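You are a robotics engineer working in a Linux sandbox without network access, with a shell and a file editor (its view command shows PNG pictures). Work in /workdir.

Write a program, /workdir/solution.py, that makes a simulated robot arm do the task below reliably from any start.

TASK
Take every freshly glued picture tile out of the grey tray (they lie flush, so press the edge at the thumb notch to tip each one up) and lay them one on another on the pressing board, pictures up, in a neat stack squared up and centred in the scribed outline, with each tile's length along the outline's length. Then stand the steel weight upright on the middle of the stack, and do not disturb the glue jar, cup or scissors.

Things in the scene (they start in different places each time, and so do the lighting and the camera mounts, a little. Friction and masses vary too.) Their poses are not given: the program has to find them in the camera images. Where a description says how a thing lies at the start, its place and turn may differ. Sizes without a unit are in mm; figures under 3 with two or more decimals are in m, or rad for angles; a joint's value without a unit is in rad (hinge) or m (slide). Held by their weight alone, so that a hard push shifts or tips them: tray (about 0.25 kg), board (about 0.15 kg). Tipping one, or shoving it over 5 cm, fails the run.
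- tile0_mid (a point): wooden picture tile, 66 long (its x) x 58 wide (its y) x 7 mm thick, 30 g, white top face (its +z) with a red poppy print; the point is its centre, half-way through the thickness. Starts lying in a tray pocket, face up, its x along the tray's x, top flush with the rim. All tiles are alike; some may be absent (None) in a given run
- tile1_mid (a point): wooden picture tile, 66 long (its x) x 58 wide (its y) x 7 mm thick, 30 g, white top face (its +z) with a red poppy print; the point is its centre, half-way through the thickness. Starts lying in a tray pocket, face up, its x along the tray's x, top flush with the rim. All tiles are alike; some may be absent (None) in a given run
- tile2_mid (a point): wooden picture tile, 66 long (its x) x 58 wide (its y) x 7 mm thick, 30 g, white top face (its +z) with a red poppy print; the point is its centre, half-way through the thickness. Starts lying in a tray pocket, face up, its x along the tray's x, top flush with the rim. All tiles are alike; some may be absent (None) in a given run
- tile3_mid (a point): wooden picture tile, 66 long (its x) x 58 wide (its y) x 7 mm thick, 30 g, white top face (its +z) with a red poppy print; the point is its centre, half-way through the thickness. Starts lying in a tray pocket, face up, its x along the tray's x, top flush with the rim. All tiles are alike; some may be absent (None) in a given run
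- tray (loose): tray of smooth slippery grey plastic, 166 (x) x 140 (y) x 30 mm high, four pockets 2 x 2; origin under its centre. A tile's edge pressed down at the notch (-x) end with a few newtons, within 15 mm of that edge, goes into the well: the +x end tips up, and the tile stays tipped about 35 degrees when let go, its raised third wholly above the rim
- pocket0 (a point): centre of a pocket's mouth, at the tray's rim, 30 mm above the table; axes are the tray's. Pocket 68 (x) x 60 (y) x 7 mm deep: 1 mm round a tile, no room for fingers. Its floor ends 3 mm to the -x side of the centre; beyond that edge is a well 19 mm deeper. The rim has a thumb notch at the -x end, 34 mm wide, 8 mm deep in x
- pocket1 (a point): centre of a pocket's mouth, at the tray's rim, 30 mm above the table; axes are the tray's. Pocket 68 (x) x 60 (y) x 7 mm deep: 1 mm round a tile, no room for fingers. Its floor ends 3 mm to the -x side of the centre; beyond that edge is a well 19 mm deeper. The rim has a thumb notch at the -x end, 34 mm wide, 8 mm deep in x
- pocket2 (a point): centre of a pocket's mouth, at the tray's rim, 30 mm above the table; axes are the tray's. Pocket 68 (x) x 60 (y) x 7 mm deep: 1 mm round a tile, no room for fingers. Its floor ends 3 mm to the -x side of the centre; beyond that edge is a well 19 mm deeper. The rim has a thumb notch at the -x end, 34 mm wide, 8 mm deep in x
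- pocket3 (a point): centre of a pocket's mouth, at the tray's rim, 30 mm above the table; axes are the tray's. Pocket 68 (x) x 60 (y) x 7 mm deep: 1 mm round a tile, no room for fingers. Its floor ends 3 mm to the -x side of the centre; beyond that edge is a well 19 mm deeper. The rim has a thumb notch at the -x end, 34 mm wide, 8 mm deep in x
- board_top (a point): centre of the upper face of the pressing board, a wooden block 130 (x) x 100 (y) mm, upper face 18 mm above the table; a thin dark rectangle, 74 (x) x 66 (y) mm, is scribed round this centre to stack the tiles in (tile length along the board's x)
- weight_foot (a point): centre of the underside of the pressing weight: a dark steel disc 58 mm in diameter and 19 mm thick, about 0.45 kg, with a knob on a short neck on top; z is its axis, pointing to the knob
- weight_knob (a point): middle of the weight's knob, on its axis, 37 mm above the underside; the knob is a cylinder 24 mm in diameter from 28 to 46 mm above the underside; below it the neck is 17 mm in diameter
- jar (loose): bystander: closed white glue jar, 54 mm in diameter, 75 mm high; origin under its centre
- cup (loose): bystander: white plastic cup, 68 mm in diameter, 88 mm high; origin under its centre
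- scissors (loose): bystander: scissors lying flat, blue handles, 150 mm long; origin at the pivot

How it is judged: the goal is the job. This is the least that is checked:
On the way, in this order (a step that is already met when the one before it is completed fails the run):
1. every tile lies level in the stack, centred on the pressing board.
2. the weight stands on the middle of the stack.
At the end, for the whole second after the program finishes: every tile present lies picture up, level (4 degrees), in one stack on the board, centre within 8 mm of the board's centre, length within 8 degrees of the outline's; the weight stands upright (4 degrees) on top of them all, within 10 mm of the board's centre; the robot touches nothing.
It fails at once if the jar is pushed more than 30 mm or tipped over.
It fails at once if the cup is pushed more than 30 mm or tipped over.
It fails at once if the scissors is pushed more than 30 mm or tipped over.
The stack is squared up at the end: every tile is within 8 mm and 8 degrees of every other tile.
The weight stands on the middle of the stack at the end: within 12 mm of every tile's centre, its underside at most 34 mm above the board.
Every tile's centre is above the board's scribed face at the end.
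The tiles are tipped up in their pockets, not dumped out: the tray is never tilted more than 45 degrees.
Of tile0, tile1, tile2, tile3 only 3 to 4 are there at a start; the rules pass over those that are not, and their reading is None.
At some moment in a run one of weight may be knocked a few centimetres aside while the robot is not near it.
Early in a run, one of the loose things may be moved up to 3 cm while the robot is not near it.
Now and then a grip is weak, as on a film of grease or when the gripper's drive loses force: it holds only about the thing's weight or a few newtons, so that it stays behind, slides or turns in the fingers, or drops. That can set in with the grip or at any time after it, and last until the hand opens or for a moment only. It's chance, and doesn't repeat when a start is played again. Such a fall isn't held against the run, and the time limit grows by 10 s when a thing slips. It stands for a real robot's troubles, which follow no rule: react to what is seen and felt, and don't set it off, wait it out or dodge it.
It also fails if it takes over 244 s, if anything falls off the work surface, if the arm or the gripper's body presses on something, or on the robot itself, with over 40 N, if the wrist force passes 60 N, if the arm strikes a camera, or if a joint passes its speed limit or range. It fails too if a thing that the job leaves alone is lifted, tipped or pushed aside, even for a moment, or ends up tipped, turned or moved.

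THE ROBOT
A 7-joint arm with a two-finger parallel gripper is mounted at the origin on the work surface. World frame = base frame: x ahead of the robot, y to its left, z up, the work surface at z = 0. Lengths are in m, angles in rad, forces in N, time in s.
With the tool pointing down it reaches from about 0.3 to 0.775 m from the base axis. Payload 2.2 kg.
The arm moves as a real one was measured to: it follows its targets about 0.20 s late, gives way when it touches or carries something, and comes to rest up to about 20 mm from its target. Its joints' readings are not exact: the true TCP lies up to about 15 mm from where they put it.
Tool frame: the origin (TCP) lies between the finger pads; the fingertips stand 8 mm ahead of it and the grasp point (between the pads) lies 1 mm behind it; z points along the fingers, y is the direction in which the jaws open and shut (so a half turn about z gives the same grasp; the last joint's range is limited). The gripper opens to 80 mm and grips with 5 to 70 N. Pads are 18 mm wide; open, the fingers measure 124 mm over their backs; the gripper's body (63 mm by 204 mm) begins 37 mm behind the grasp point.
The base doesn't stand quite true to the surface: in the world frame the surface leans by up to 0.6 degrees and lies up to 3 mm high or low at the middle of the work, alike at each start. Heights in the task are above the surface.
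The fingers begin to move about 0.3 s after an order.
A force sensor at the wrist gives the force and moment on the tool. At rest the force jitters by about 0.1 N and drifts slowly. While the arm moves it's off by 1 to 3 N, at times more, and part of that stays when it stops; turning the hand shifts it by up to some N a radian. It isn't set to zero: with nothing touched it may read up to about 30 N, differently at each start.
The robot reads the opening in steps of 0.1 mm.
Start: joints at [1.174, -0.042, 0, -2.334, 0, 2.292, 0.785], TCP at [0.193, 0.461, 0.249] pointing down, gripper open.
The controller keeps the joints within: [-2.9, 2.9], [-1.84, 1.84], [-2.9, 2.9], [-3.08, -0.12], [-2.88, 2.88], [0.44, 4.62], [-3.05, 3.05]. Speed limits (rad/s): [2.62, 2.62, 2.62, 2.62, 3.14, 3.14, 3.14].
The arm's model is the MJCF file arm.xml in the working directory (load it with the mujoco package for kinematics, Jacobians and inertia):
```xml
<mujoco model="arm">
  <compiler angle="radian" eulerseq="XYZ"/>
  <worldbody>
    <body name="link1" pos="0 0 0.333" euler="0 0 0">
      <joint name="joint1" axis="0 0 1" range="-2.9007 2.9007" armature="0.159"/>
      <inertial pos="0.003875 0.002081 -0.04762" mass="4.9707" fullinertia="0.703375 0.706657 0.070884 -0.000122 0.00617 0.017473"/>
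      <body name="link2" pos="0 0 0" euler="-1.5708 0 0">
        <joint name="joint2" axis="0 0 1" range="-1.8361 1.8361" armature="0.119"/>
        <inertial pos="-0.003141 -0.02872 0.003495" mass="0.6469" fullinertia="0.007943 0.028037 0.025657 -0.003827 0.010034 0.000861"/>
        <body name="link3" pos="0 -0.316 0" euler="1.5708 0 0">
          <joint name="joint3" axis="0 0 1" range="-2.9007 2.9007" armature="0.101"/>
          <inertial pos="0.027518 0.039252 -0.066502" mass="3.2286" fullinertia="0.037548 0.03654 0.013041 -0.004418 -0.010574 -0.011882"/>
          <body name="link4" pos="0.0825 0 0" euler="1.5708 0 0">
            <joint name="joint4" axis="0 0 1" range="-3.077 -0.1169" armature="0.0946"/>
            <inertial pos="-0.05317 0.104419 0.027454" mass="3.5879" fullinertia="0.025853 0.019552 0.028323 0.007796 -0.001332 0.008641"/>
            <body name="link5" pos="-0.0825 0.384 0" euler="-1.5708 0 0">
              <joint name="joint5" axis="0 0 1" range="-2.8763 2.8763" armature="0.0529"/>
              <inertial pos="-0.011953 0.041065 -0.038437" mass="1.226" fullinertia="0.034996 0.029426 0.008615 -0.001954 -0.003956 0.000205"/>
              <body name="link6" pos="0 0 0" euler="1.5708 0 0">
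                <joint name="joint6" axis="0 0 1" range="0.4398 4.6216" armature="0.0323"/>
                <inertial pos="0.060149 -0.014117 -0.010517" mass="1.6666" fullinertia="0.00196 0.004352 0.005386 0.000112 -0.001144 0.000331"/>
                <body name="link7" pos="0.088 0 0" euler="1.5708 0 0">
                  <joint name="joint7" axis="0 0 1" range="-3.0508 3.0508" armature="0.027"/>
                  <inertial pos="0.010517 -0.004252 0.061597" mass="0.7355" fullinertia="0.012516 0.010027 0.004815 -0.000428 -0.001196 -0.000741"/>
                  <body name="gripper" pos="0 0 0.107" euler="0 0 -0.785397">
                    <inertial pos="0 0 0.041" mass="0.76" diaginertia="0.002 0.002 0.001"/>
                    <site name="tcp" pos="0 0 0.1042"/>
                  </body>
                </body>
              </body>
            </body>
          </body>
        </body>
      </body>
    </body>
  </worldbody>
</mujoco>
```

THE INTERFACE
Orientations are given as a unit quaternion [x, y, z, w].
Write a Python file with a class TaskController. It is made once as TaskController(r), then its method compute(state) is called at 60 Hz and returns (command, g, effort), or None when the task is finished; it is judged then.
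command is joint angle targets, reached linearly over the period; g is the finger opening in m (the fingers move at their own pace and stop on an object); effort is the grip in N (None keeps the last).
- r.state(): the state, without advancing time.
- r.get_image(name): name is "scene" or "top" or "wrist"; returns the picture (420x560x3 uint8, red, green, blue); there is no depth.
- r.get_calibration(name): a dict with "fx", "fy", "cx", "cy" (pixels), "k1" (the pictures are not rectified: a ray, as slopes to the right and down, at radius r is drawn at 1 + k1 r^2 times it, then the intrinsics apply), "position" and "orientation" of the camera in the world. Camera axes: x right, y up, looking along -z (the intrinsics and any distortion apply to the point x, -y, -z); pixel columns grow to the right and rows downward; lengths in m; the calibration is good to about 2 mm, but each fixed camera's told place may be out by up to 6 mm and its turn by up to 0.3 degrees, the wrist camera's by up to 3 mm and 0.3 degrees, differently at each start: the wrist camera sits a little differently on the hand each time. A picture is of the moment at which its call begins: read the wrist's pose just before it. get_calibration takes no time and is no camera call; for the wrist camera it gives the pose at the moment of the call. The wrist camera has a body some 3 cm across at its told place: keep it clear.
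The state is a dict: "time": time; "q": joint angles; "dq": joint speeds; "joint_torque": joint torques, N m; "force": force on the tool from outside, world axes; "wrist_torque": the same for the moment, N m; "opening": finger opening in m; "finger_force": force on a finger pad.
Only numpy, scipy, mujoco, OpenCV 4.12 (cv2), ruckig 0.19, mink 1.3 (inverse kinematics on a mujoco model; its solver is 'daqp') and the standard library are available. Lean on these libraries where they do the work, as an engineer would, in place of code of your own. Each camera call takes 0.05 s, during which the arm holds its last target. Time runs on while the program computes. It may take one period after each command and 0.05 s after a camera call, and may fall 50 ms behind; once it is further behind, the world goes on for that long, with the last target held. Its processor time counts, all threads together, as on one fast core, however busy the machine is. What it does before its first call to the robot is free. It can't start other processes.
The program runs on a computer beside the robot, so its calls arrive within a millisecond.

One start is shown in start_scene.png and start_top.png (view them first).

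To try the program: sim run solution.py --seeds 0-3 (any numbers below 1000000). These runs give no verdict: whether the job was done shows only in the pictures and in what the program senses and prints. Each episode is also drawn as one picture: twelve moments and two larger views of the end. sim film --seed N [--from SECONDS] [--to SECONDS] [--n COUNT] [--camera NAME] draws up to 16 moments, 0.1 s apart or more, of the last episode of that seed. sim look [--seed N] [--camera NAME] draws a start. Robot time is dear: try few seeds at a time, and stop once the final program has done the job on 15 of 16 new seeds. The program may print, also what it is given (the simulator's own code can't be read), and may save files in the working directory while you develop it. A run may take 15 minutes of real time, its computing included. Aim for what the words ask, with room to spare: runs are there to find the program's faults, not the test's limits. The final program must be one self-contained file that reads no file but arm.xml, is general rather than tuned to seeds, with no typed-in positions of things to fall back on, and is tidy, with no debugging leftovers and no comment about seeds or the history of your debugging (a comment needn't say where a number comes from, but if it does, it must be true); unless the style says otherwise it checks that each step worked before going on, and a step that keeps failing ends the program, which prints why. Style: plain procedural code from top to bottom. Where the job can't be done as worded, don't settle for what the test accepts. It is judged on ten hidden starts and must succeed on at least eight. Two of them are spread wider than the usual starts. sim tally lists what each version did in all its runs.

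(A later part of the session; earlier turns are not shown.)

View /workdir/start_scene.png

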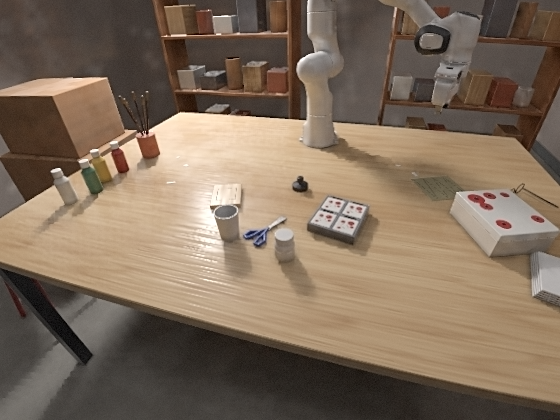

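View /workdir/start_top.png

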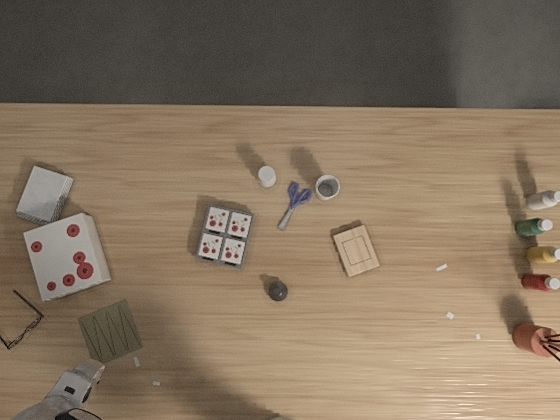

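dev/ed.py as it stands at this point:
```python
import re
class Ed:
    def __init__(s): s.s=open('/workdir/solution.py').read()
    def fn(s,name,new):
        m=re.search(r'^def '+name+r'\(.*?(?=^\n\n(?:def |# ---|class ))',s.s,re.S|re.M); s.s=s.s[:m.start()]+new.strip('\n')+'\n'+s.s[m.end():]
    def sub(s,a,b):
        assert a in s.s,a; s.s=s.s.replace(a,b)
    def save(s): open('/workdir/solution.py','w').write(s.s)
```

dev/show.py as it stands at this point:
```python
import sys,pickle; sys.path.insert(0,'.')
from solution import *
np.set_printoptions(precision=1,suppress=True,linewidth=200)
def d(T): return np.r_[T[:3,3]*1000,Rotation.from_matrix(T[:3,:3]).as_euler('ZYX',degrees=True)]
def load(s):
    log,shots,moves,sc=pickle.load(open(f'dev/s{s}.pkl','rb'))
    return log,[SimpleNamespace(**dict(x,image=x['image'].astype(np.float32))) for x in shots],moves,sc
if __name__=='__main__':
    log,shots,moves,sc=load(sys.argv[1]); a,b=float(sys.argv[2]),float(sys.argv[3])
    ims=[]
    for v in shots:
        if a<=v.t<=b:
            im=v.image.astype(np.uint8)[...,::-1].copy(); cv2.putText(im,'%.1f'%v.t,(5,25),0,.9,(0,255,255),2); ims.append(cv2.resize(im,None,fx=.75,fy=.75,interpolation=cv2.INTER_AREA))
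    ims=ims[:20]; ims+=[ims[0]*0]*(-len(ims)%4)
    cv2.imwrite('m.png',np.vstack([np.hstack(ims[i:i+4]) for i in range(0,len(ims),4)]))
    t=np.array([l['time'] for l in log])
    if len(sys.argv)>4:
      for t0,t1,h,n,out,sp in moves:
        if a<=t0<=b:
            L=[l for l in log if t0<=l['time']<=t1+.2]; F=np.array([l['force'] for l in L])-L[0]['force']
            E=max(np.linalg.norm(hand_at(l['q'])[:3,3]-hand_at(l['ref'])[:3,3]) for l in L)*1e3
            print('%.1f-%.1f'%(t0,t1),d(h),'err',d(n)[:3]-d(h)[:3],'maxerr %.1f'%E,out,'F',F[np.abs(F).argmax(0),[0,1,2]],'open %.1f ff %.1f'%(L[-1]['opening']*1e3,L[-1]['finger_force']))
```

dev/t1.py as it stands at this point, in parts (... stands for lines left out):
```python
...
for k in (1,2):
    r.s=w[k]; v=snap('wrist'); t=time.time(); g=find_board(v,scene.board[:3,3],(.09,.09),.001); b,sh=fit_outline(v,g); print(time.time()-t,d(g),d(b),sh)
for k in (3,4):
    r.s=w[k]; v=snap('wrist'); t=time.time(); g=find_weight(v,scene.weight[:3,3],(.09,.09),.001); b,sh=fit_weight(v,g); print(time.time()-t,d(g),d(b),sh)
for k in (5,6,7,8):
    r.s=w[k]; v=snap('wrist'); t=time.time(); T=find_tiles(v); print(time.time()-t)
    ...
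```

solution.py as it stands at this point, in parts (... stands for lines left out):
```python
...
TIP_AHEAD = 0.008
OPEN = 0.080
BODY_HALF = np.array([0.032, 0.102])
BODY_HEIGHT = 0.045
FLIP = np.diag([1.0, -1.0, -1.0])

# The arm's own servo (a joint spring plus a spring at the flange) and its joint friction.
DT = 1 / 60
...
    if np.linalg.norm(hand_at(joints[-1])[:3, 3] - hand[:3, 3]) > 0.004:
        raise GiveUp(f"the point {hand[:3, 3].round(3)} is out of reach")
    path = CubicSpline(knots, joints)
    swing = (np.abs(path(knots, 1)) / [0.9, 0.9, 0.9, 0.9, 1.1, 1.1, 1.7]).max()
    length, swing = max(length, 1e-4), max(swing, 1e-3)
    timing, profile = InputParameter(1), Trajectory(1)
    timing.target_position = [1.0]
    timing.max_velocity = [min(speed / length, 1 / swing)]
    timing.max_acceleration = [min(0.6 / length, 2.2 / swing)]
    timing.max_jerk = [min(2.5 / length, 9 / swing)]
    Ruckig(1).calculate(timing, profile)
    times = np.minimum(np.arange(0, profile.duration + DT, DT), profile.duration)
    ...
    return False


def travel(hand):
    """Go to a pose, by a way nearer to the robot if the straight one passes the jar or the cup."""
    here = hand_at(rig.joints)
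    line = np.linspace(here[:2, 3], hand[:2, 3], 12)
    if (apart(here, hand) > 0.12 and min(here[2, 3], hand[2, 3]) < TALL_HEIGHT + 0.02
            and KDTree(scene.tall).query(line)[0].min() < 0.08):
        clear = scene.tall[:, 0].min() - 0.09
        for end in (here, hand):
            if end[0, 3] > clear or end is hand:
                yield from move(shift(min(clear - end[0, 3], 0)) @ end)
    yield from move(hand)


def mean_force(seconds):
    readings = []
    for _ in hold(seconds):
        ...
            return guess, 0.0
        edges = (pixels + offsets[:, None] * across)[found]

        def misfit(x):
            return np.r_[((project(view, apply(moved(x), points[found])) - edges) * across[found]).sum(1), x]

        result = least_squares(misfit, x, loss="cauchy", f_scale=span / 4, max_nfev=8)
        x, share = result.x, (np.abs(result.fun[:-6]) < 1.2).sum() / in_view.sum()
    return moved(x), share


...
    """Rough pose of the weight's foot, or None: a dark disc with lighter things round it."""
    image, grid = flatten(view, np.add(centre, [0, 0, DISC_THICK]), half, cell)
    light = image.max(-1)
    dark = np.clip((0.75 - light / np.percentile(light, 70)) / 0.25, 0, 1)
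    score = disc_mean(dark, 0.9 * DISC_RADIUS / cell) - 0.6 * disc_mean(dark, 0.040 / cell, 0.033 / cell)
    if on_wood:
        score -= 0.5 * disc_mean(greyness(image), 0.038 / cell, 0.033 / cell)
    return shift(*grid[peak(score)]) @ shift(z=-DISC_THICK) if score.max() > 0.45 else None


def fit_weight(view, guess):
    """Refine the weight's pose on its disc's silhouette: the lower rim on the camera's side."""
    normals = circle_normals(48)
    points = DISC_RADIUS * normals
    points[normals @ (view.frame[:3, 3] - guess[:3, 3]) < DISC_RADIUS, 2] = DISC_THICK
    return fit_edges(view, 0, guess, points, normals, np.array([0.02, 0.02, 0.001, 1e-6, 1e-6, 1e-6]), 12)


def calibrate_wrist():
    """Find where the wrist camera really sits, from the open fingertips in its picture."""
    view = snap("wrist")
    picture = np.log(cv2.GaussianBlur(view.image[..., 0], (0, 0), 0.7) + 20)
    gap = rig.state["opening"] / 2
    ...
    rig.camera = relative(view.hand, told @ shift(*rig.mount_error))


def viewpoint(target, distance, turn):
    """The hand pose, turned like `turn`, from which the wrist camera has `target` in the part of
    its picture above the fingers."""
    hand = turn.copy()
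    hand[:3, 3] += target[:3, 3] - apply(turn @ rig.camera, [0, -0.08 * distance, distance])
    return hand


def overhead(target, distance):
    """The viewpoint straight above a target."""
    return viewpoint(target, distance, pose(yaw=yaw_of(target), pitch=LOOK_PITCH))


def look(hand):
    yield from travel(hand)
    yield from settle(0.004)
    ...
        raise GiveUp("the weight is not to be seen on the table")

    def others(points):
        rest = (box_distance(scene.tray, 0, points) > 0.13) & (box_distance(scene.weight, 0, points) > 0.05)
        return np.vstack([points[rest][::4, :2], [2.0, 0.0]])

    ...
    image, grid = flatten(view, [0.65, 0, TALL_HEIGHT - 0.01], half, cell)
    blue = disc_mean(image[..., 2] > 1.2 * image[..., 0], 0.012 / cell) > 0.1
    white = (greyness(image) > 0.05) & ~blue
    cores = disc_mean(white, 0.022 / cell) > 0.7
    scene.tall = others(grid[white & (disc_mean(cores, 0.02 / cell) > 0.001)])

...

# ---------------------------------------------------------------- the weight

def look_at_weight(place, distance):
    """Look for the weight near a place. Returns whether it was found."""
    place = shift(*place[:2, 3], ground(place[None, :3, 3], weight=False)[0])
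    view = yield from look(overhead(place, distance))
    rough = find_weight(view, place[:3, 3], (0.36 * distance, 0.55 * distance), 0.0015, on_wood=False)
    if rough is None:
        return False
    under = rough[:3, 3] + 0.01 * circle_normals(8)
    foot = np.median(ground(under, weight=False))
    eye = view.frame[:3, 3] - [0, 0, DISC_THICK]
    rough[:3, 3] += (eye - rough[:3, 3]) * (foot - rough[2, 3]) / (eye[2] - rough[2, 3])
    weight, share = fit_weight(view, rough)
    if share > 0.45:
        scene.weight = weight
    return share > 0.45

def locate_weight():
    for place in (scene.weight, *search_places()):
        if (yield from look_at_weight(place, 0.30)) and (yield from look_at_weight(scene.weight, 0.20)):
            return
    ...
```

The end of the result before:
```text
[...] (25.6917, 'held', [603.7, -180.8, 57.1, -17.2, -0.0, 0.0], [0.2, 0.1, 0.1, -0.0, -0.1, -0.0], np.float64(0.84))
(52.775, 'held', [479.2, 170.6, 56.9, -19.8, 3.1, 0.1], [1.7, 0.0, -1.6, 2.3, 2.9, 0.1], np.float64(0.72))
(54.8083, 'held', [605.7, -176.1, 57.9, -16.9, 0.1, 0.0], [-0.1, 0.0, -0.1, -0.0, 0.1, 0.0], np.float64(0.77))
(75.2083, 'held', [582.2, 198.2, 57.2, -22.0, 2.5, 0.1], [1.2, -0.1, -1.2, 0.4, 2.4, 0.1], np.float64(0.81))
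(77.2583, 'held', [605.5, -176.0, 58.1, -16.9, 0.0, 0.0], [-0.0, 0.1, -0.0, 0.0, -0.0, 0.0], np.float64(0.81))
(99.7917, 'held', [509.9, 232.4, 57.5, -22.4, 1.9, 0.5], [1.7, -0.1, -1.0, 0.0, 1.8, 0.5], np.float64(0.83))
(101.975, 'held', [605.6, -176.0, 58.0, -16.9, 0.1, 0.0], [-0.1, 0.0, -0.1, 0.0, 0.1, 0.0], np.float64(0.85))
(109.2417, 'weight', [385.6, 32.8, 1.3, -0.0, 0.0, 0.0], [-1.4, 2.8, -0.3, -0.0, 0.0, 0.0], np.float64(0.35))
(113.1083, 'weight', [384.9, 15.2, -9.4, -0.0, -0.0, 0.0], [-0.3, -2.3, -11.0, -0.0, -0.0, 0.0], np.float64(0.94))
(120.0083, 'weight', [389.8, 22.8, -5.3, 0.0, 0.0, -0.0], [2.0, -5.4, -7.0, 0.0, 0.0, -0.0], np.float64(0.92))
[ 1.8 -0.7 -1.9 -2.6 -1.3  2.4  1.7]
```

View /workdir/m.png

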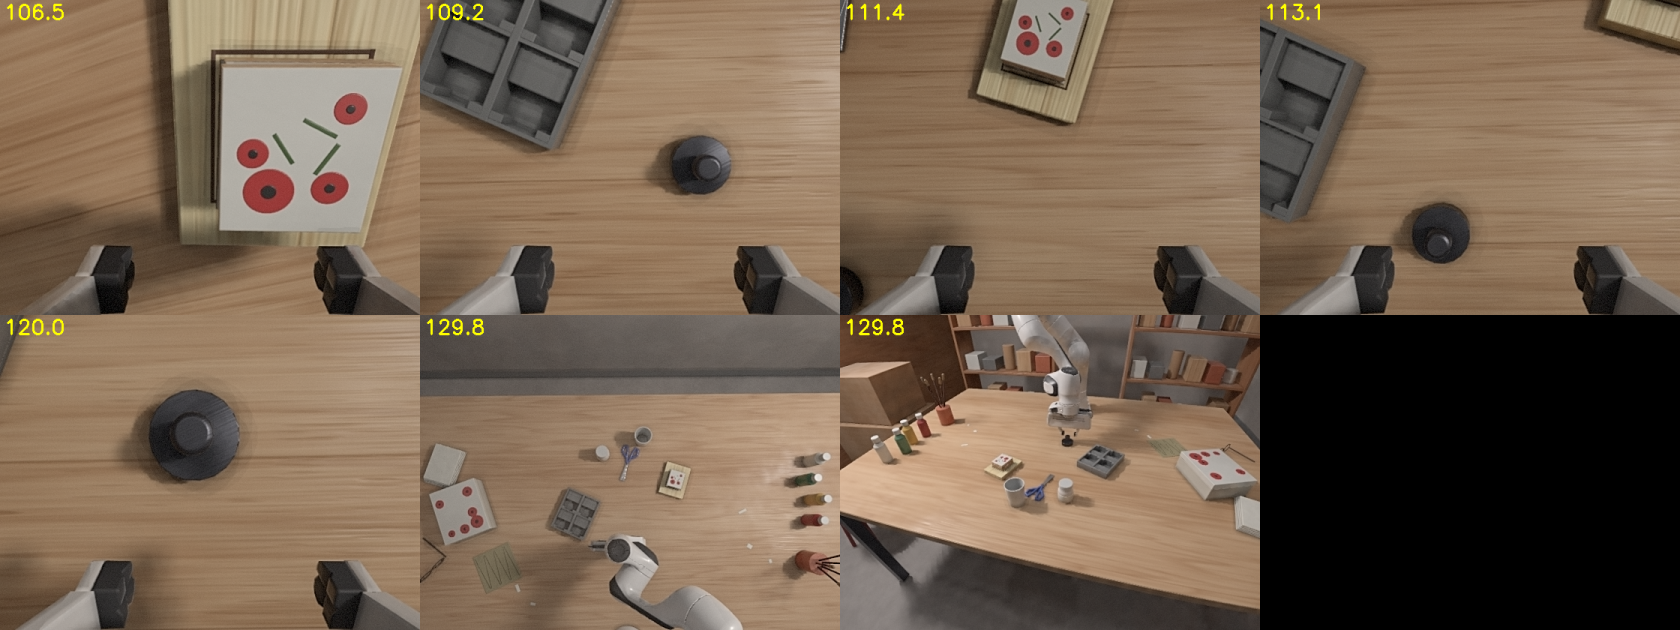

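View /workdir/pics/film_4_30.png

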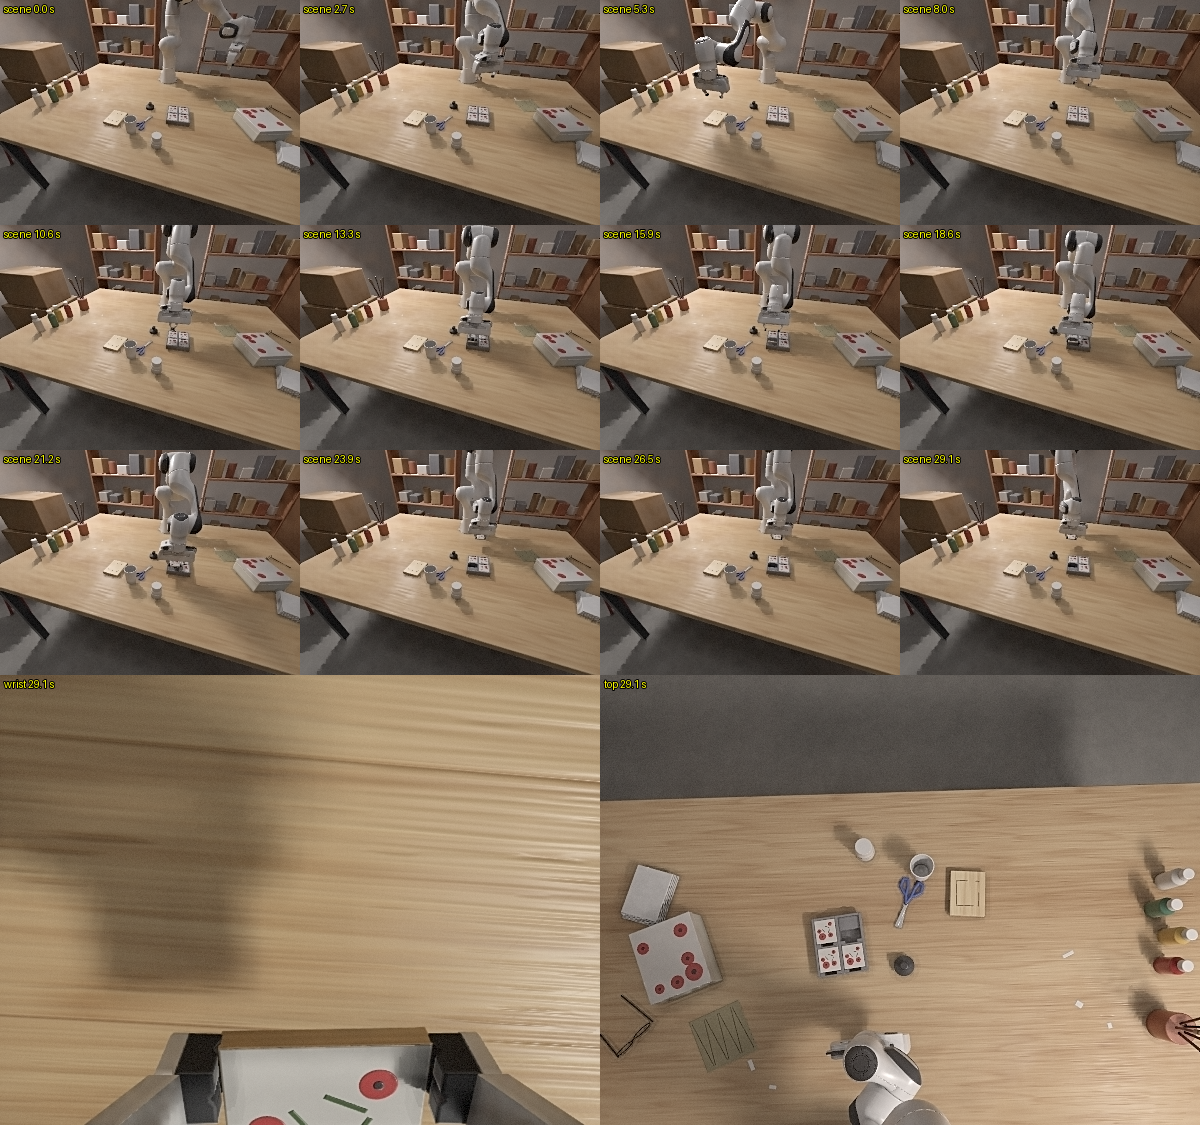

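```bash
cd /workdir; python - <<'E'
import sys,re; sys.path.insert(0,'dev')
from ed import Ed
e=Ed()
e.fn('travel','''
def travel(hand):
    """Go to a pose, by a way nearer to the robot if the straight one passes the jar or the cup."""
    here = hand_at(rig.joints)
    if apart(here, hand) > 0.12 and min(here[2, 3], hand[2, 3]) < TALL_HEIGHT + 0.02:
        line = np.linspace(here[:2, 3], hand[:2, 3], 24)
        in_the_way = scene.tall[KDTree(line).query(scene.tall)[0] < 0.08]
        clear = max(in_the_way[:, 0].min(initial=2.0) - 0.09, 0.48)
        if max(here[0, 3], hand[0, 3]) > clear:
            for end in (here, hand):
                if end[0, 3] > clear + 0.005:
                    yield from move(shift(clear - end[0, 3]) @ end)
    yield from move(hand)
''')
e.fn('viewpoint','''
def viewpoint(target, distance, turn):
    """The hand pose, turned like `turn`, from which the wrist camera has `target` in the part of
    its picture above the fingers. Near the base the hand leans outward, to keep the wrist clear."""
    radial = pose(yaw=np.arctan2(target[1, 3], target[0, 3]))
    for lean in np.arange(0, 0.8, 0.05):
        hand = radial @ pose(pitch=lean) @ radial.T @ turn
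        hand[:3, 3] += target[:3, 3] - apply(hand @ rig.camera, [0, -0.08 * distance, distance])
        if np.linalg.norm(apply(hand, [0, 0, WRIST_HEIGHT])[:2]) > 0.35:
            break
    return hand
''')
e.sub("BODY_HEIGHT = 0.045\n","BODY_HEIGHT = 0.045\nWRIST_HEIGHT = 0.219\n")
e.sub("cores = disc_mean(white, 0.022 / cell) > 0.7","cores = disc_mean(np.minimum(2 * greyness(image), 1) * white, 0.022 / cell) > 0.65")
e.sub("(box_distance(scene.tray, 0, points) > 0.13)","(box_distance(scene.tray, 0, points) > 0.135)")
e.sub('''        def misfit(x):
            return np.r_[((project(view, apply(moved(x), points[found])) - edges) * across[found]).sum(1), x]

        result = least_squares(misfit, x, loss="cauchy", f_scale=span / 4, max_nfev=8)
        x, share = result.x, (np.abs(result.fun[:-6]) < 1.2).sum() / in_view.sum()
''','''        def misses(x):
            return ((project(view, apply(moved(x), points[found])) - edges) * across[found]).sum(1)

        def misfit(x, limit=span / 3):
            return np.r_[limit * np.arctan(misses(x) / limit), x]

        x = least_squares(misfit, x, max_nfev=10).x
        share = (np.abs(misses(x)) < 1.2).sum() / in_view.sum()
''')
e.sub("dark = np.clip((0.75 - light / np.percentile(light, 70)) / 0.25, 0, 1)","dark = np.clip((0.75 - light / np.percentile(light, 70)) / 0.35, 0, 1)")
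e.sub("score.max() > 0.45","score.max() > 0.35")
e.fn('fit_weight','''
def fit_weight(view, guess):
    """Refine the weight's pose on its disc's silhouette: the lower rim on the camera's side."""
    normals = circle_normals(48)
    points = DISC_RADIUS * normals
    points[normals @ (view.frame[:3, 3] - guess[:3, 3]) < DISC_RADIUS, 2] = DISC_THICK
    freedom = np.array([0.02, 0.02, 0.003, 1e-6, 1e-6, 1e-6])
    for reach in (20, 10):
        guess, share = fit_edges(view, 0, guess, points, normals, freedom, reach)
    return guess, share
''')
e.fn('look_at_weight','''
def look_at_weight(place, distance):
    """Look for the weight near a place. Returns whether it was found."""
    place = shift(*place[:2, 3], ground(place[None, :3, 3], weight=False)[0])
    view = yield from look(viewpoint(place, distance, pose(pitch=LOOK_PITCH)))
    rough = find_weight(view, place[:3, 3], (0.36 * distance, 0.55 * distance), 0.0015, on_wood=False)
    if rough is None:
        return False
    weight, share = fit_weight(view, grounded(view, rough))
    if share > 0.45:
        scene.weight = grounded(view, weight)
    return share > 0.45
''')
e.sub('''def look_at_weight(''','''def grounded(view, weight):
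    """The weight's pose, slid along the line of sight until it stands on what is under it."""
    foot = np.median(ground(weight[:3, 3] + 0.01 * circle_normals(9), weight=False))
    sight = view.frame[:3, 3] - apply(weight, [0, 0, DISC_THICK])
    return shift(*sight * (foot - weight[2, 3]) / sight[2]) @ weight


def look_at_weight(''')
i=e.s.index('def overhead'); j=e.s.index('def look(hand'); e.s=e.s[:i]+e.s[j:]
e.sub("[0.9, 0.9, 0.9, 0.9, 1.1, 1.1, 1.7]","[1.1, 1.1, 1.1, 1.1, 1.4, 1.4, 2.0]")
e.sub("min(0.6 / length, 2.2 / swing)","min(0.75 / length, 3 / swing)")
e.sub("min(2.5 / length, 9 / swing)","min(3.5 / length, 14 / swing)")
e.save()
E
cat > dev/kin.py <<'E'
import sys; sys.path.insert(0,'dev')
from show import *
import time
rig.camera=pose([.085,.006,.091])@pose(pitch=np.radians(22.6))@np.array([[0,-1,0,0],[-1,0,0,0],[0,0,-1,0],[0,0,0,1.]])
rg=np.random.default_rng(int(sys.argv[1]) if len(sys.argv)>1 else 0); bad=0; worst=[]
for n in range(150):
    side=rg.choice([-1,1]); tray=pose([rg.uniform(.42,.63),side*rg.uniform(.08,.36),.03],rg.uniform(-.9,.9)); board=pose([rg.uniform(.42,.68),-side*rg.uniform(.1,.34),.018],rg.uniform(-.55,.55))
    w=pose([rg.uniform(.35,.65),rg.uniform(-.15,.15),0]); flip=pose(yaw=np.pi*(board[0,3]>.58 and abs(board[1,3])<.22))
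    rig.joints=np.array([1.174,-0.042,0,-2.334,0,2.292,0.785])
    seq=[('b',viewpoint(board,.24,pose(yaw=yaw_of(board)))),('t0',viewpoint(tray,.27,pose(pitch=LOOK_PITCH)))]
    for k,(a,b) in enumerate([(-1,1),(1,-1),(-1,-1)]):
        t=tray@shift(.04*a,.034*b); tp=t@shift(-.006)@pose(pitch=TIPPED); g=tp@shift(.024,0,-.006); sv=board@shift(-.038,.028,.039)
        seq+=[('t',viewpoint(tray,.25,pose(yaw=yaw_of(tray),pitch=LOOK_PITCH))),('l1',viewpoint(t,.16,pose(yaw=yaw_of(t),pitch=PRESS_PITCH))),('p',t@shift(-.022,0,.01)@pose(pitch=PRESS_PITCH)),('p2',t@shift(-.022,0,-.01)@pose(pitch=PRESS_PITCH)),('l2',viewpoint(tp,.16,tp)),('g0',g@shift(z=.016)),('g',g),('o',shift(z=.036)@g),('lv',pose([*g[:2,3],.057],yaw_of(g))),('sv',sv),('ab',board@flip@shift(.024,0,.039)),('lay',board@flip@shift(.024,0,0)),('ab',board@flip@shift(.024,0,.039)),('sv',sv)]
    seq+=[('w1',viewpoint(w,.3,pose(pitch=LOOK_PITCH))),('w2',viewpoint(w,.2,pose(pitch=LOOK_PITCH))),('wg',w@shift(z=.055)),('wg',w@shift(z=.029)),('ws',shift(*board[:2,3],.09)),('wl',viewpoint(board@shift(z=.028),.19,pose(pitch=LOOK_PITCH)))]
    T=0
    for name,h in seq:
        try: t0=time.time(); Q=plan(h,.35); t0=time.time()-t0
        except GiveUp as x: print(n,name,x,d(tray)[[0,1,3]],d(board)[[0,1,3]],rig.joints); bad+=1; break
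        rig.joints=Q[-1]; T+=len(Q)/60
        mr=1
        for q in Q[::6]: hand_at(q); mr=min(mr,np.linalg.norm(DATA.xpos[6,:2]))
        acc=np.abs(np.diff(Q,2,axis=0)).max()*3600 if len(Q)>3 else 0
        if len(Q)>60*4.5 or np.abs(Q[:,2]).max()>1.3 or np.abs(Q[:,4]).max()>1.3 or mr<.21 or acc>12 or t0>.04: print(n,name,'T %.1f mr %.2f acc %.1f cpu %.3f'%(len(Q)/60,mr,acc,t0),d(tray)[[0,1,3]],d(board)[[0,1,3]],np.abs(Q).max(0))
    worst.append(T)
print(bad,np.percentile(worst,[5,50,95,100]))
E
python dev/kin.py | tail -70; python dev/t1.py | tail -28 | head -12;  python - <<'E'
import sys; sys.path.insert(0,'/workdir/dev')
from show import *
log,shots,moves,sc=load(21); vars(scene).update(sc)
for v in shots:
    if 109<v.t<121:
        r=find_weight(v,np.array([.42,.06,0]),(.1,.16),.0015,False)
        if r is not None: w,s=fit_weight(v,r); print(d(r),d(w),d(grounded(v,w)),s)
E
```

View /workdir/m2.png

```text
99 w2 T 6.0 mr 0.29 acc 3.0 cpu 0.003 [ 481.6 -207.8  -46.9] [630.5 317.8  15.9] [1.1 0.2 0.8 2.8 0.7 3.3 1.6]
101 p T 4.9 mr 0.27 acc 3.1 cpu 0.003 [ 472.8 -138.7   13. ] [549.2 144.9  24.3] [1.3 0.4 0.9 2.8 1.  3.4 0.7]
101 l1 T 4.7 mr 0.31 acc 2.8 cpu 0.003 [ 472.8 -138.7   13. ] [549.2 144.9  24.3] [1.4 0.4 0.9 2.7 0.9 3.2 0.6]
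106 w2 T 6.5 mr 0.27 acc 3.9 cpu 0.003 [613.5 174.2  27.3] [ 618.6 -232.3  -20.6] [0.7 0.2 0.4 2.8 0.7 3.3 0.7]
108 lv T 4.7 mr 0.39 acc 3.1 cpu 0.008 [425.9 175.1 -51.5] [ 545.5 -245.9  -25.7] [1.7 0.6 1.  2.4 0.7 2.8 2.9]
108 lv T 4.4 mr 0.32 acc 2.8 cpu 0.003 [425.9 175.1 -51.5] [ 545.5 -245.9  -25.7] [2.1 0.7 1.4 2.7 0.8 2.9 2.9]
109 w2 T 6.7 mr 0.27 acc 3.0 cpu 0.003 [596.5 188.6  32.4] [ 492.1 -269.5    2.9] [0.8 0.2 0.5 2.9 0.5 3.3 1.3]
110 g0 T 5.2 mr 0.26 acc 2.9 cpu 0.003 [454.1 162.3  18.6] [ 603.6 -263.4   16.9] [0.9 0.5 0.5 2.8 0.4 3.9 1.2]
110 l1 T 1.1 mr 0.28 acc 15.1 cpu 0.002 [454.1 162.3  18.6] [ 603.6 -263.4   16.9] [0.3 0.3 0.1 2.8 0.1 3.3 0.8]
112 l1 T 1.1 mr 0.30 acc 15.6 cpu 0.002 [504.4 217.8  17.7] [ 516.5 -111.    29.3] [0.6 0.2 0.2 2.7 0.2 3.3 1.1]
116 l1 T 1.4 mr 0.27 acc 12.8 cpu 0.002 [435.5 271.3  30.9] [ 586.9 -182.8    3.8] [0.6 0.2 0.2 2.8 0.2 3.3 0.8]
119 l1 T 4.9 mr 0.30 acc 2.9 cpu 0.003 [ 536.1 -131.5  -43.9] [658.3 135.7 -25.5] [0.9 0.3 1.1 2.7 0.9 3.2 2.2]
120 l1 T 5.0 mr 0.30 acc 2.9 cpu 0.003 [538.3  99.7  35.3] [ 528.7 -194.2  -23. ] [0.9 0.3 0.9 2.7 0.9 3.3 0.5]
125 w2 T 7.3 mr 0.29 acc 3.0 cpu 0.003 [ 493.5 -341.1   44.3] [628.1 195.1  22.6] [1.3 0.2 1.  2.8 0.8 3.3 0.6]
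127 w2 T 4.9 mr 0.27 acc 3.1 cpu 0.003 [546.  121.4 -13.8] [ 643.3 -212.4  -10.3] [0.9 0.3 0.7 2.9 0.6 3.2 1.5]
131 l1 T 1.4 mr 0.27 acc 5.1 cpu 0.003 [ 462.2 -103.7  -33.9] [548.6 185.9  20.9] [0.6 0.2 0.3 2.9 1.3 3.  2.5]
131 p T 1.1 mr 0.32 acc 5.4 cpu 0.002 [ 462.2 -103.7  -33.9] [548.6 185.9  20.9] [0.3 0.3 0.3 2.7 1.8 3.1 2.9]
131 p2 T 0.9 mr 0.37 acc 2.7 cpu 0.002 [ 462.2 -103.7  -33.9] [548.6 185.9  20.9] [0.5 0.4 0.2 2.5 1.9 3.  3. ]
131 l2 T 1.6 mr 0.32 acc 3.1 cpu 0.002 [ 462.2 -103.7  -33.9] [548.6 185.9  20.9] [0.5 0.4 0.2 2.7 1.9 3.  3. ]
131 g0 T 2.9 mr 0.32 acc 3.8 cpu 0.002 [ 462.2 -103.7  -33.9] [548.6 185.9  20.9] [1.4 0.6 1.2 2.7 2.2 2.9 3. ]
131 g T 0.6 mr 0.35 acc 1.6 cpu 0.001 [ 462.2 -103.7  -33.9] [548.6 185.9  20.9] [1.3 0.7 1.1 2.6 2.2 2.4 3. ]
131 o T 0.8 mr 0.36 acc 2.7 cpu 0.001 [ 462.2 -103.7  -33.9] [548.6 185.9  20.9] [1.3 0.7 1.1 2.6 2.2 2.5 3. ]
131 lv T 7.0 mr 0.32 acc 3.7 cpu 0.003 [ 462.2 -103.7  -33.9] [548.6 185.9  20.9] [1.3 0.5 1.1 2.7 2.5 3.2 3.4]
131 l1 T 7.6 mr 0.27 acc 3.1 cpu 0.003 [ 462.2 -103.7  -33.9] [548.6 185.9  20.9] [0.8 0.3 1.  2.9 1.1 3.3 2.1]
131 p T 5.7 mr 0.25 acc 3.1 cpu 0.002 [ 462.2 -103.7  -33.9] [548.6 185.9  20.9] [0.7 0.4 0.8 2.9 0.6 3.5 1.7]
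131 l2 T 2.0 mr 0.25 acc 3.3 cpu 0.002 [ 462.2 -103.7  -33.9] [548.6 185.9  20.9] [1.3 0.4 1.3 2.9 0.3 3.5 1.2]
131 g0 T 2.2 mr 0.24 acc 2.5 cpu 0.003 [ 462.2 -103.7  -33.9] [548.6 185.9  20.9] [1.3 0.5 1.3 2.9 0.4 3.9 1.2]
134 p T 1.1 mr 0.29 acc 4.0 cpu 0.002 [ 427.2 -117.3   34.3] [598.6 335.6  16.2] [0.5 0.2 0.2 2.8 1.5 2.9 1.6]
134 p2 T 0.6 mr 0.32 acc 2.8 cpu 0.001 [ 427.2 -117.3   34.3] [598.6 335.6  16.2] [0.4 0.3 0.2 2.7 1.7 2.9 1.7]
134 l2 T 1.4 mr 0.31 acc 2.6 cpu 0.002 [ 427.2 -117.3   34.3] [598.6 335.6  16.2] [0.7 0.3 0.2 2.7 1.7 2.9 1.7]
134 g0 T 1.0 mr 0.31 acc 4.2 cpu 0.002 [ 427.2 -117.3   34.3] [598.6 335.6  16.2] [0.7 0.2 0.1 2.7 1.8 2.7 1.9]
134 g T 0.6 mr 0.33 acc 1.6 cpu 0.001 [ 427.2 -117.3   34.3] [598.6 335.6  16.2] [0.4 0.3 0.1 2.7 1.9 2.7 1.9]
134 o T 0.7 mr 0.32 acc 2.6 cpu 0.001 [ 427.2 -117.3   34.3] [598.6 335.6  16.2] [0.4 0.3 0.1 2.7 1.9 2.7 1.9]
134 lv T 3.8 mr 0.30 acc 2.9 cpu 0.003 [ 427.2 -117.3   34.3] [598.6 335.6  16.2] [0.7 0.2 0.4 2.8 1.7 3.  1.8]
134 l1 T 5.2 mr 0.30 acc 3.4 cpu 0.003 [ 427.2 -117.3   34.3] [598.6 335.6  16.2] [1.3 0.4 0.9 2.8 1.  3.  1.1]
135 l1 T 4.8 mr 0.34 acc 3.9 cpu 0.003 [422.1 299.5 -12. ] [ 447.7 -231.2   -8.2] [1.5 0.4 0.8 2.6 0.9 3.1 2.4]
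136 w2 T 5.0 mr 0.31 acc 2.9 cpu 0.003 [533.4 250.8 -43.1] [ 585.5 -301.9  -13.4] [1.1 0.3 0.7 2.7 0.7 3.3 1.7]
139 l1 T 5.5 mr 0.27 acc 3.5 cpu 0.003 [476.5 183.3  35.8] [ 420.5 -313.6  -10.4] [0.5 0.2 0.9 2.8 0.9 3.3 0.6]
139 l1 T 3.0 mr 0.31 acc 2.8 cpu 0.003 [476.5 183.3  35.8] [ 420.5 -313.6  -10.4] [0.5 0.2 0.4 2.7 1.6 3.1 1. ]
139 p T 0.8 mr 0.35 acc 3.0 cpu 0.002 [476.5 183.3  35.8] [ 420.5 -313.6  -10.4] [0.5 0.4 0.2 2.6 1.8 3.1 1.2]
139 p2 T 0.7 mr 0.40 acc 2.5 cpu 0.002 [476.5 183.3  35.8] [ 420.5 -313.6  -10.4] [0.6 0.5 0.2 2.4 1.9 3.1 1.2]
139 l2 T 0.9 mr 0.35 acc 3.1 cpu 0.002 [476.5 183.3  35.8] [ 420.5 -313.6  -10.4] [0.6 0.5 0.2 2.6 1.9 3.  1.3]
139 g0 T 1.1 mr 0.35 acc 3.9 cpu 0.003 [476.5 183.3  35.8] [ 420.5 -313.6  -10.4] [0.8 0.4 0.4 2.6 2.3 3.  1.7]
139 g T 0.6 mr 0.41 acc 1.6 cpu 0.002 [476.5 183.3  35.8] [ 420.5 -313.6  -10.4] [0.8 0.5 0.4 2.4 2.3 2.8 1.7]
139 o T 0.7 mr 0.41 acc 1.9 cpu 0.002 [476.5 183.3  35.8] [ 420.5 -313.6  -10.4] [0.8 0.5 0.4 2.4 2.3 2.8 1.6]
139 lv T 6.0 mr 0.35 acc 3.6 cpu 0.003 [476.5 183.3  35.8] [ 420.5 -313.6  -10.4] [0.8 0.4 0.4 2.6 2.5 3.2 1.8]
140 ab T 6.8 mr 0.52 acc 3.0 cpu 0.004 [534.5 142.2  20.9] [ 632.6 -159.1   22.7] [0.3 0.7 0.4 2.  0.4 2.6 3. ]
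140 sv T 6.9 mr 0.52 acc 3.0 cpu 0.004 [534.5 142.2  20.9] [ 632.6 -159.1   22.7] [0.3 0.7 0.4 2.  0.4 2.6 3. ]
140 ab T 6.8 mr 0.52 acc 3.0 cpu 0.005 [534.5 142.2  20.9] [ 632.6 -159.1   22.7] [0.3 0.7 0.4 2.  0.4 2.6 3. ]
140 sv T 6.9 mr 0.52 acc 3.0 cpu 0.004 [534.5 142.2  20.9] [ 632.6 -159.1   22.7] [0.3 0.7 0.4 2.  0.4 2.6 3. ]
140 ab T 6.8 mr 0.52 acc 3.0 cpu 0.005 [534.5 142.2  20.9] [ 632.6 -159.1   22.7] [0.3 0.7 0.4 2.  0.4 2.6 3. ]
140 sv T 6.9 mr 0.52 acc 3.0 cpu 0.004 [534.5 142.2  20.9] [ 632.6 -159.1   22.7] [0.3 0.7 0.4 2.  0.4 2.6 3. ]
141 g0 T 4.8 mr 0.24 acc 2.9 cpu 0.003 [ 447.6 -166.1  -13. ] [600.8 176.    1.9] [0.7 0.5 0.4 2.9 0.2 3.9 0.8]
142 p T 5.5 mr 0.26 acc 3.1 cpu 0.002 [431.8 146.4   4.7] [ 648.2 -257.8    6.8] [1.3 0.4 0.8 2.9 0.6 3.5 1.7]
142 l2 T 1.9 mr 0.25 acc 3.2 cpu 0.002 [431.8 146.4   4.7] [ 648.2 -257.8    6.8] [2.  0.4 1.3 2.9 0.2 3.5 1.2]
142 g0 T 2.1 mr 0.25 acc 2.4 cpu 0.003 [431.8 146.4   4.7] [ 648.2 -257.8    6.8] [2.  0.5 1.3 2.9 0.5 3.8 1.2]
142 l1 T 7.2 mr 0.27 acc 3.0 cpu 0.003 [431.8 146.4   4.7] [ 648.2 -257.8    6.8] [1.1 0.2 0.7 2.8 0.7 3.4 1.6]
142 l2 T 5.2 mr 0.23 acc 3.6 cpu 0.003 [431.8 146.4   4.7] [ 648.2 -257.8    6.8] [0.9 0.4 0.5 2.9 0.8 3.6 1.6]
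142 g0 T 3.2 mr 0.27 acc 3.1 cpu 0.003 [431.8 146.4   4.7] [ 648.2 -257.8    6.8] [1.  0.5 1.1 2.9 2.5 3.1 3. ]
142 g T 0.6 mr 0.33 acc 1.9 cpu 0.001 [431.8 146.4   4.7] [ 648.2 -257.8    6.8] [1.  0.6 1.1 2.7 2.5 2.6 3. ]
142 o T 0.7 mr 0.34 acc 2.3 cpu 0.001 [431.8 146.4   4.7] [ 648.2 -257.8    6.8] [1.  0.6 1.1 2.6 2.5 2.7 3. ]
142 lv T 5.4 mr 0.30 acc 3.6 cpu 0.003 [431.8 146.4   4.7] [ 648.2 -257.8    6.8] [1.  0.4 1.1 2.7 2.4 3.2 3. ]
147 p T 0.8 mr 0.32 acc 2.6 cpu 0.002 [ 465.2 -118.1   30.4] [459.4 181.6 -30.7] [0.5 0.3 0.3 2.7 1.5 3.  1.5]
147 p2 T 0.7 mr 0.35 acc 2.4 cpu 0.002 [ 465.2 -118.1   30.4] [459.4 181.6 -30.7] [0.5 0.4 0.3 2.6 1.6 3.  1.6]
147 l2 T 1.1 mr 0.32 acc 2.5 cpu 0.002 [ 465.2 -118.1   30.4] [459.4 181.6 -30.7] [0.6 0.4 0.2 2.7 1.6 3.  1.6]
147 g0 T 1.0 mr 0.32 acc 4.2 cpu 0.002 [ 465.2 -118.1   30.4] [459.4 181.6 -30.7] [0.6 0.3 0.1 2.7 1.9 2.7 1.8]
147 g T 0.6 mr 0.36 acc 1.5 cpu 0.001 [ 465.2 -118.1   30.4] [459.4 181.6 -30.7] [0.3 0.3 0.  2.6 1.9 2.7 1.9]
147 o T 0.7 mr 0.36 acc 2.5 cpu 0.001 [ 465.2 -118.1   30.4] [459.4 181.6 -30.7] [0.3 0.3 0.1 2.6 1.9 2.7 1.9]
147 lv T 6.2 mr 0.31 acc 3.6 cpu 0.003 [ 465.2 -118.1   30.4] [459.4 181.6 -30.7] [1.2 0.3 0.8 2.7 2.2 3.1 2. ]
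1 [52.6 60.4 79.  99.9]
6 0.08001 [ 1.78 -2.14  2.05]
7 0.08001 [ 1.74 -2.18  1.94]
8 0.08001 [ 1.78 -2.14  2.05]
9 0.058039 [ 1.75 -2.03  2.09]
10 0.024003 [ 1.69 -0.23  0.76]
0.2317054271697998 [ 567. -126.   30.    0.    0.    0.] [591.58 288.22  18.    -2.     0.     0.  ] [568. 100.   0.   0.   0.   0.] 481
0.07170724868774414 [606.09 273.71  18.    -2.     0.     0.  ] [605.43 273.4   16.84  -3.44  -0.    -0.  ] 1.0
0.07262992858886719 [604.16 275.78  18.    -2.     0.     0.  ] [603.74 276.11  17.06  -3.25  -0.    -0.  ] 1.0
0.036669015884399414 [583.  84.   0.   0.   0.   0.] [578.32  81.    -3.31   0.     0.    -0.  ] 0.7708333333333334
0.03924441337585449 [582.  87.   0.   0.   0.   0.] [576.96  84.12  -4.23   0.     0.    -0.  ] 0.6666666666666666
0.09258913993835449
[ 628.65 -105.04   31.82    9.78    0.82   -3.08] 0.9821428571428571
[386.  29.   0.   0.   0.   0.] [388.6  16.9  -5.3  -0.   -0.   -0. ] [389.2  18.7   1.6  -0.   -0.   -0. ] 0.75
[396.5 -13.    0.    0.    0.    0. ] [383.1   5.4   0.7   0.    0.   -0. ] [383.7   4.7   1.6   0.    0.   -0. ] 0.9333333333333333
[389.  17.   0.   0.   0.   0.] [384.9  15.2  -9.2  -0.    0.   -0. ] [388.5  14.2   1.6  -0.    0.   -0. ] 0.9375
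[387.5  27.5   0.    0.    0.    0. ] [389.8  22.8  -5.4  -0.    0.   -0. ] [389.4  22.5   1.6  -0.    0.   -0. ] 0.9166666666666666
```

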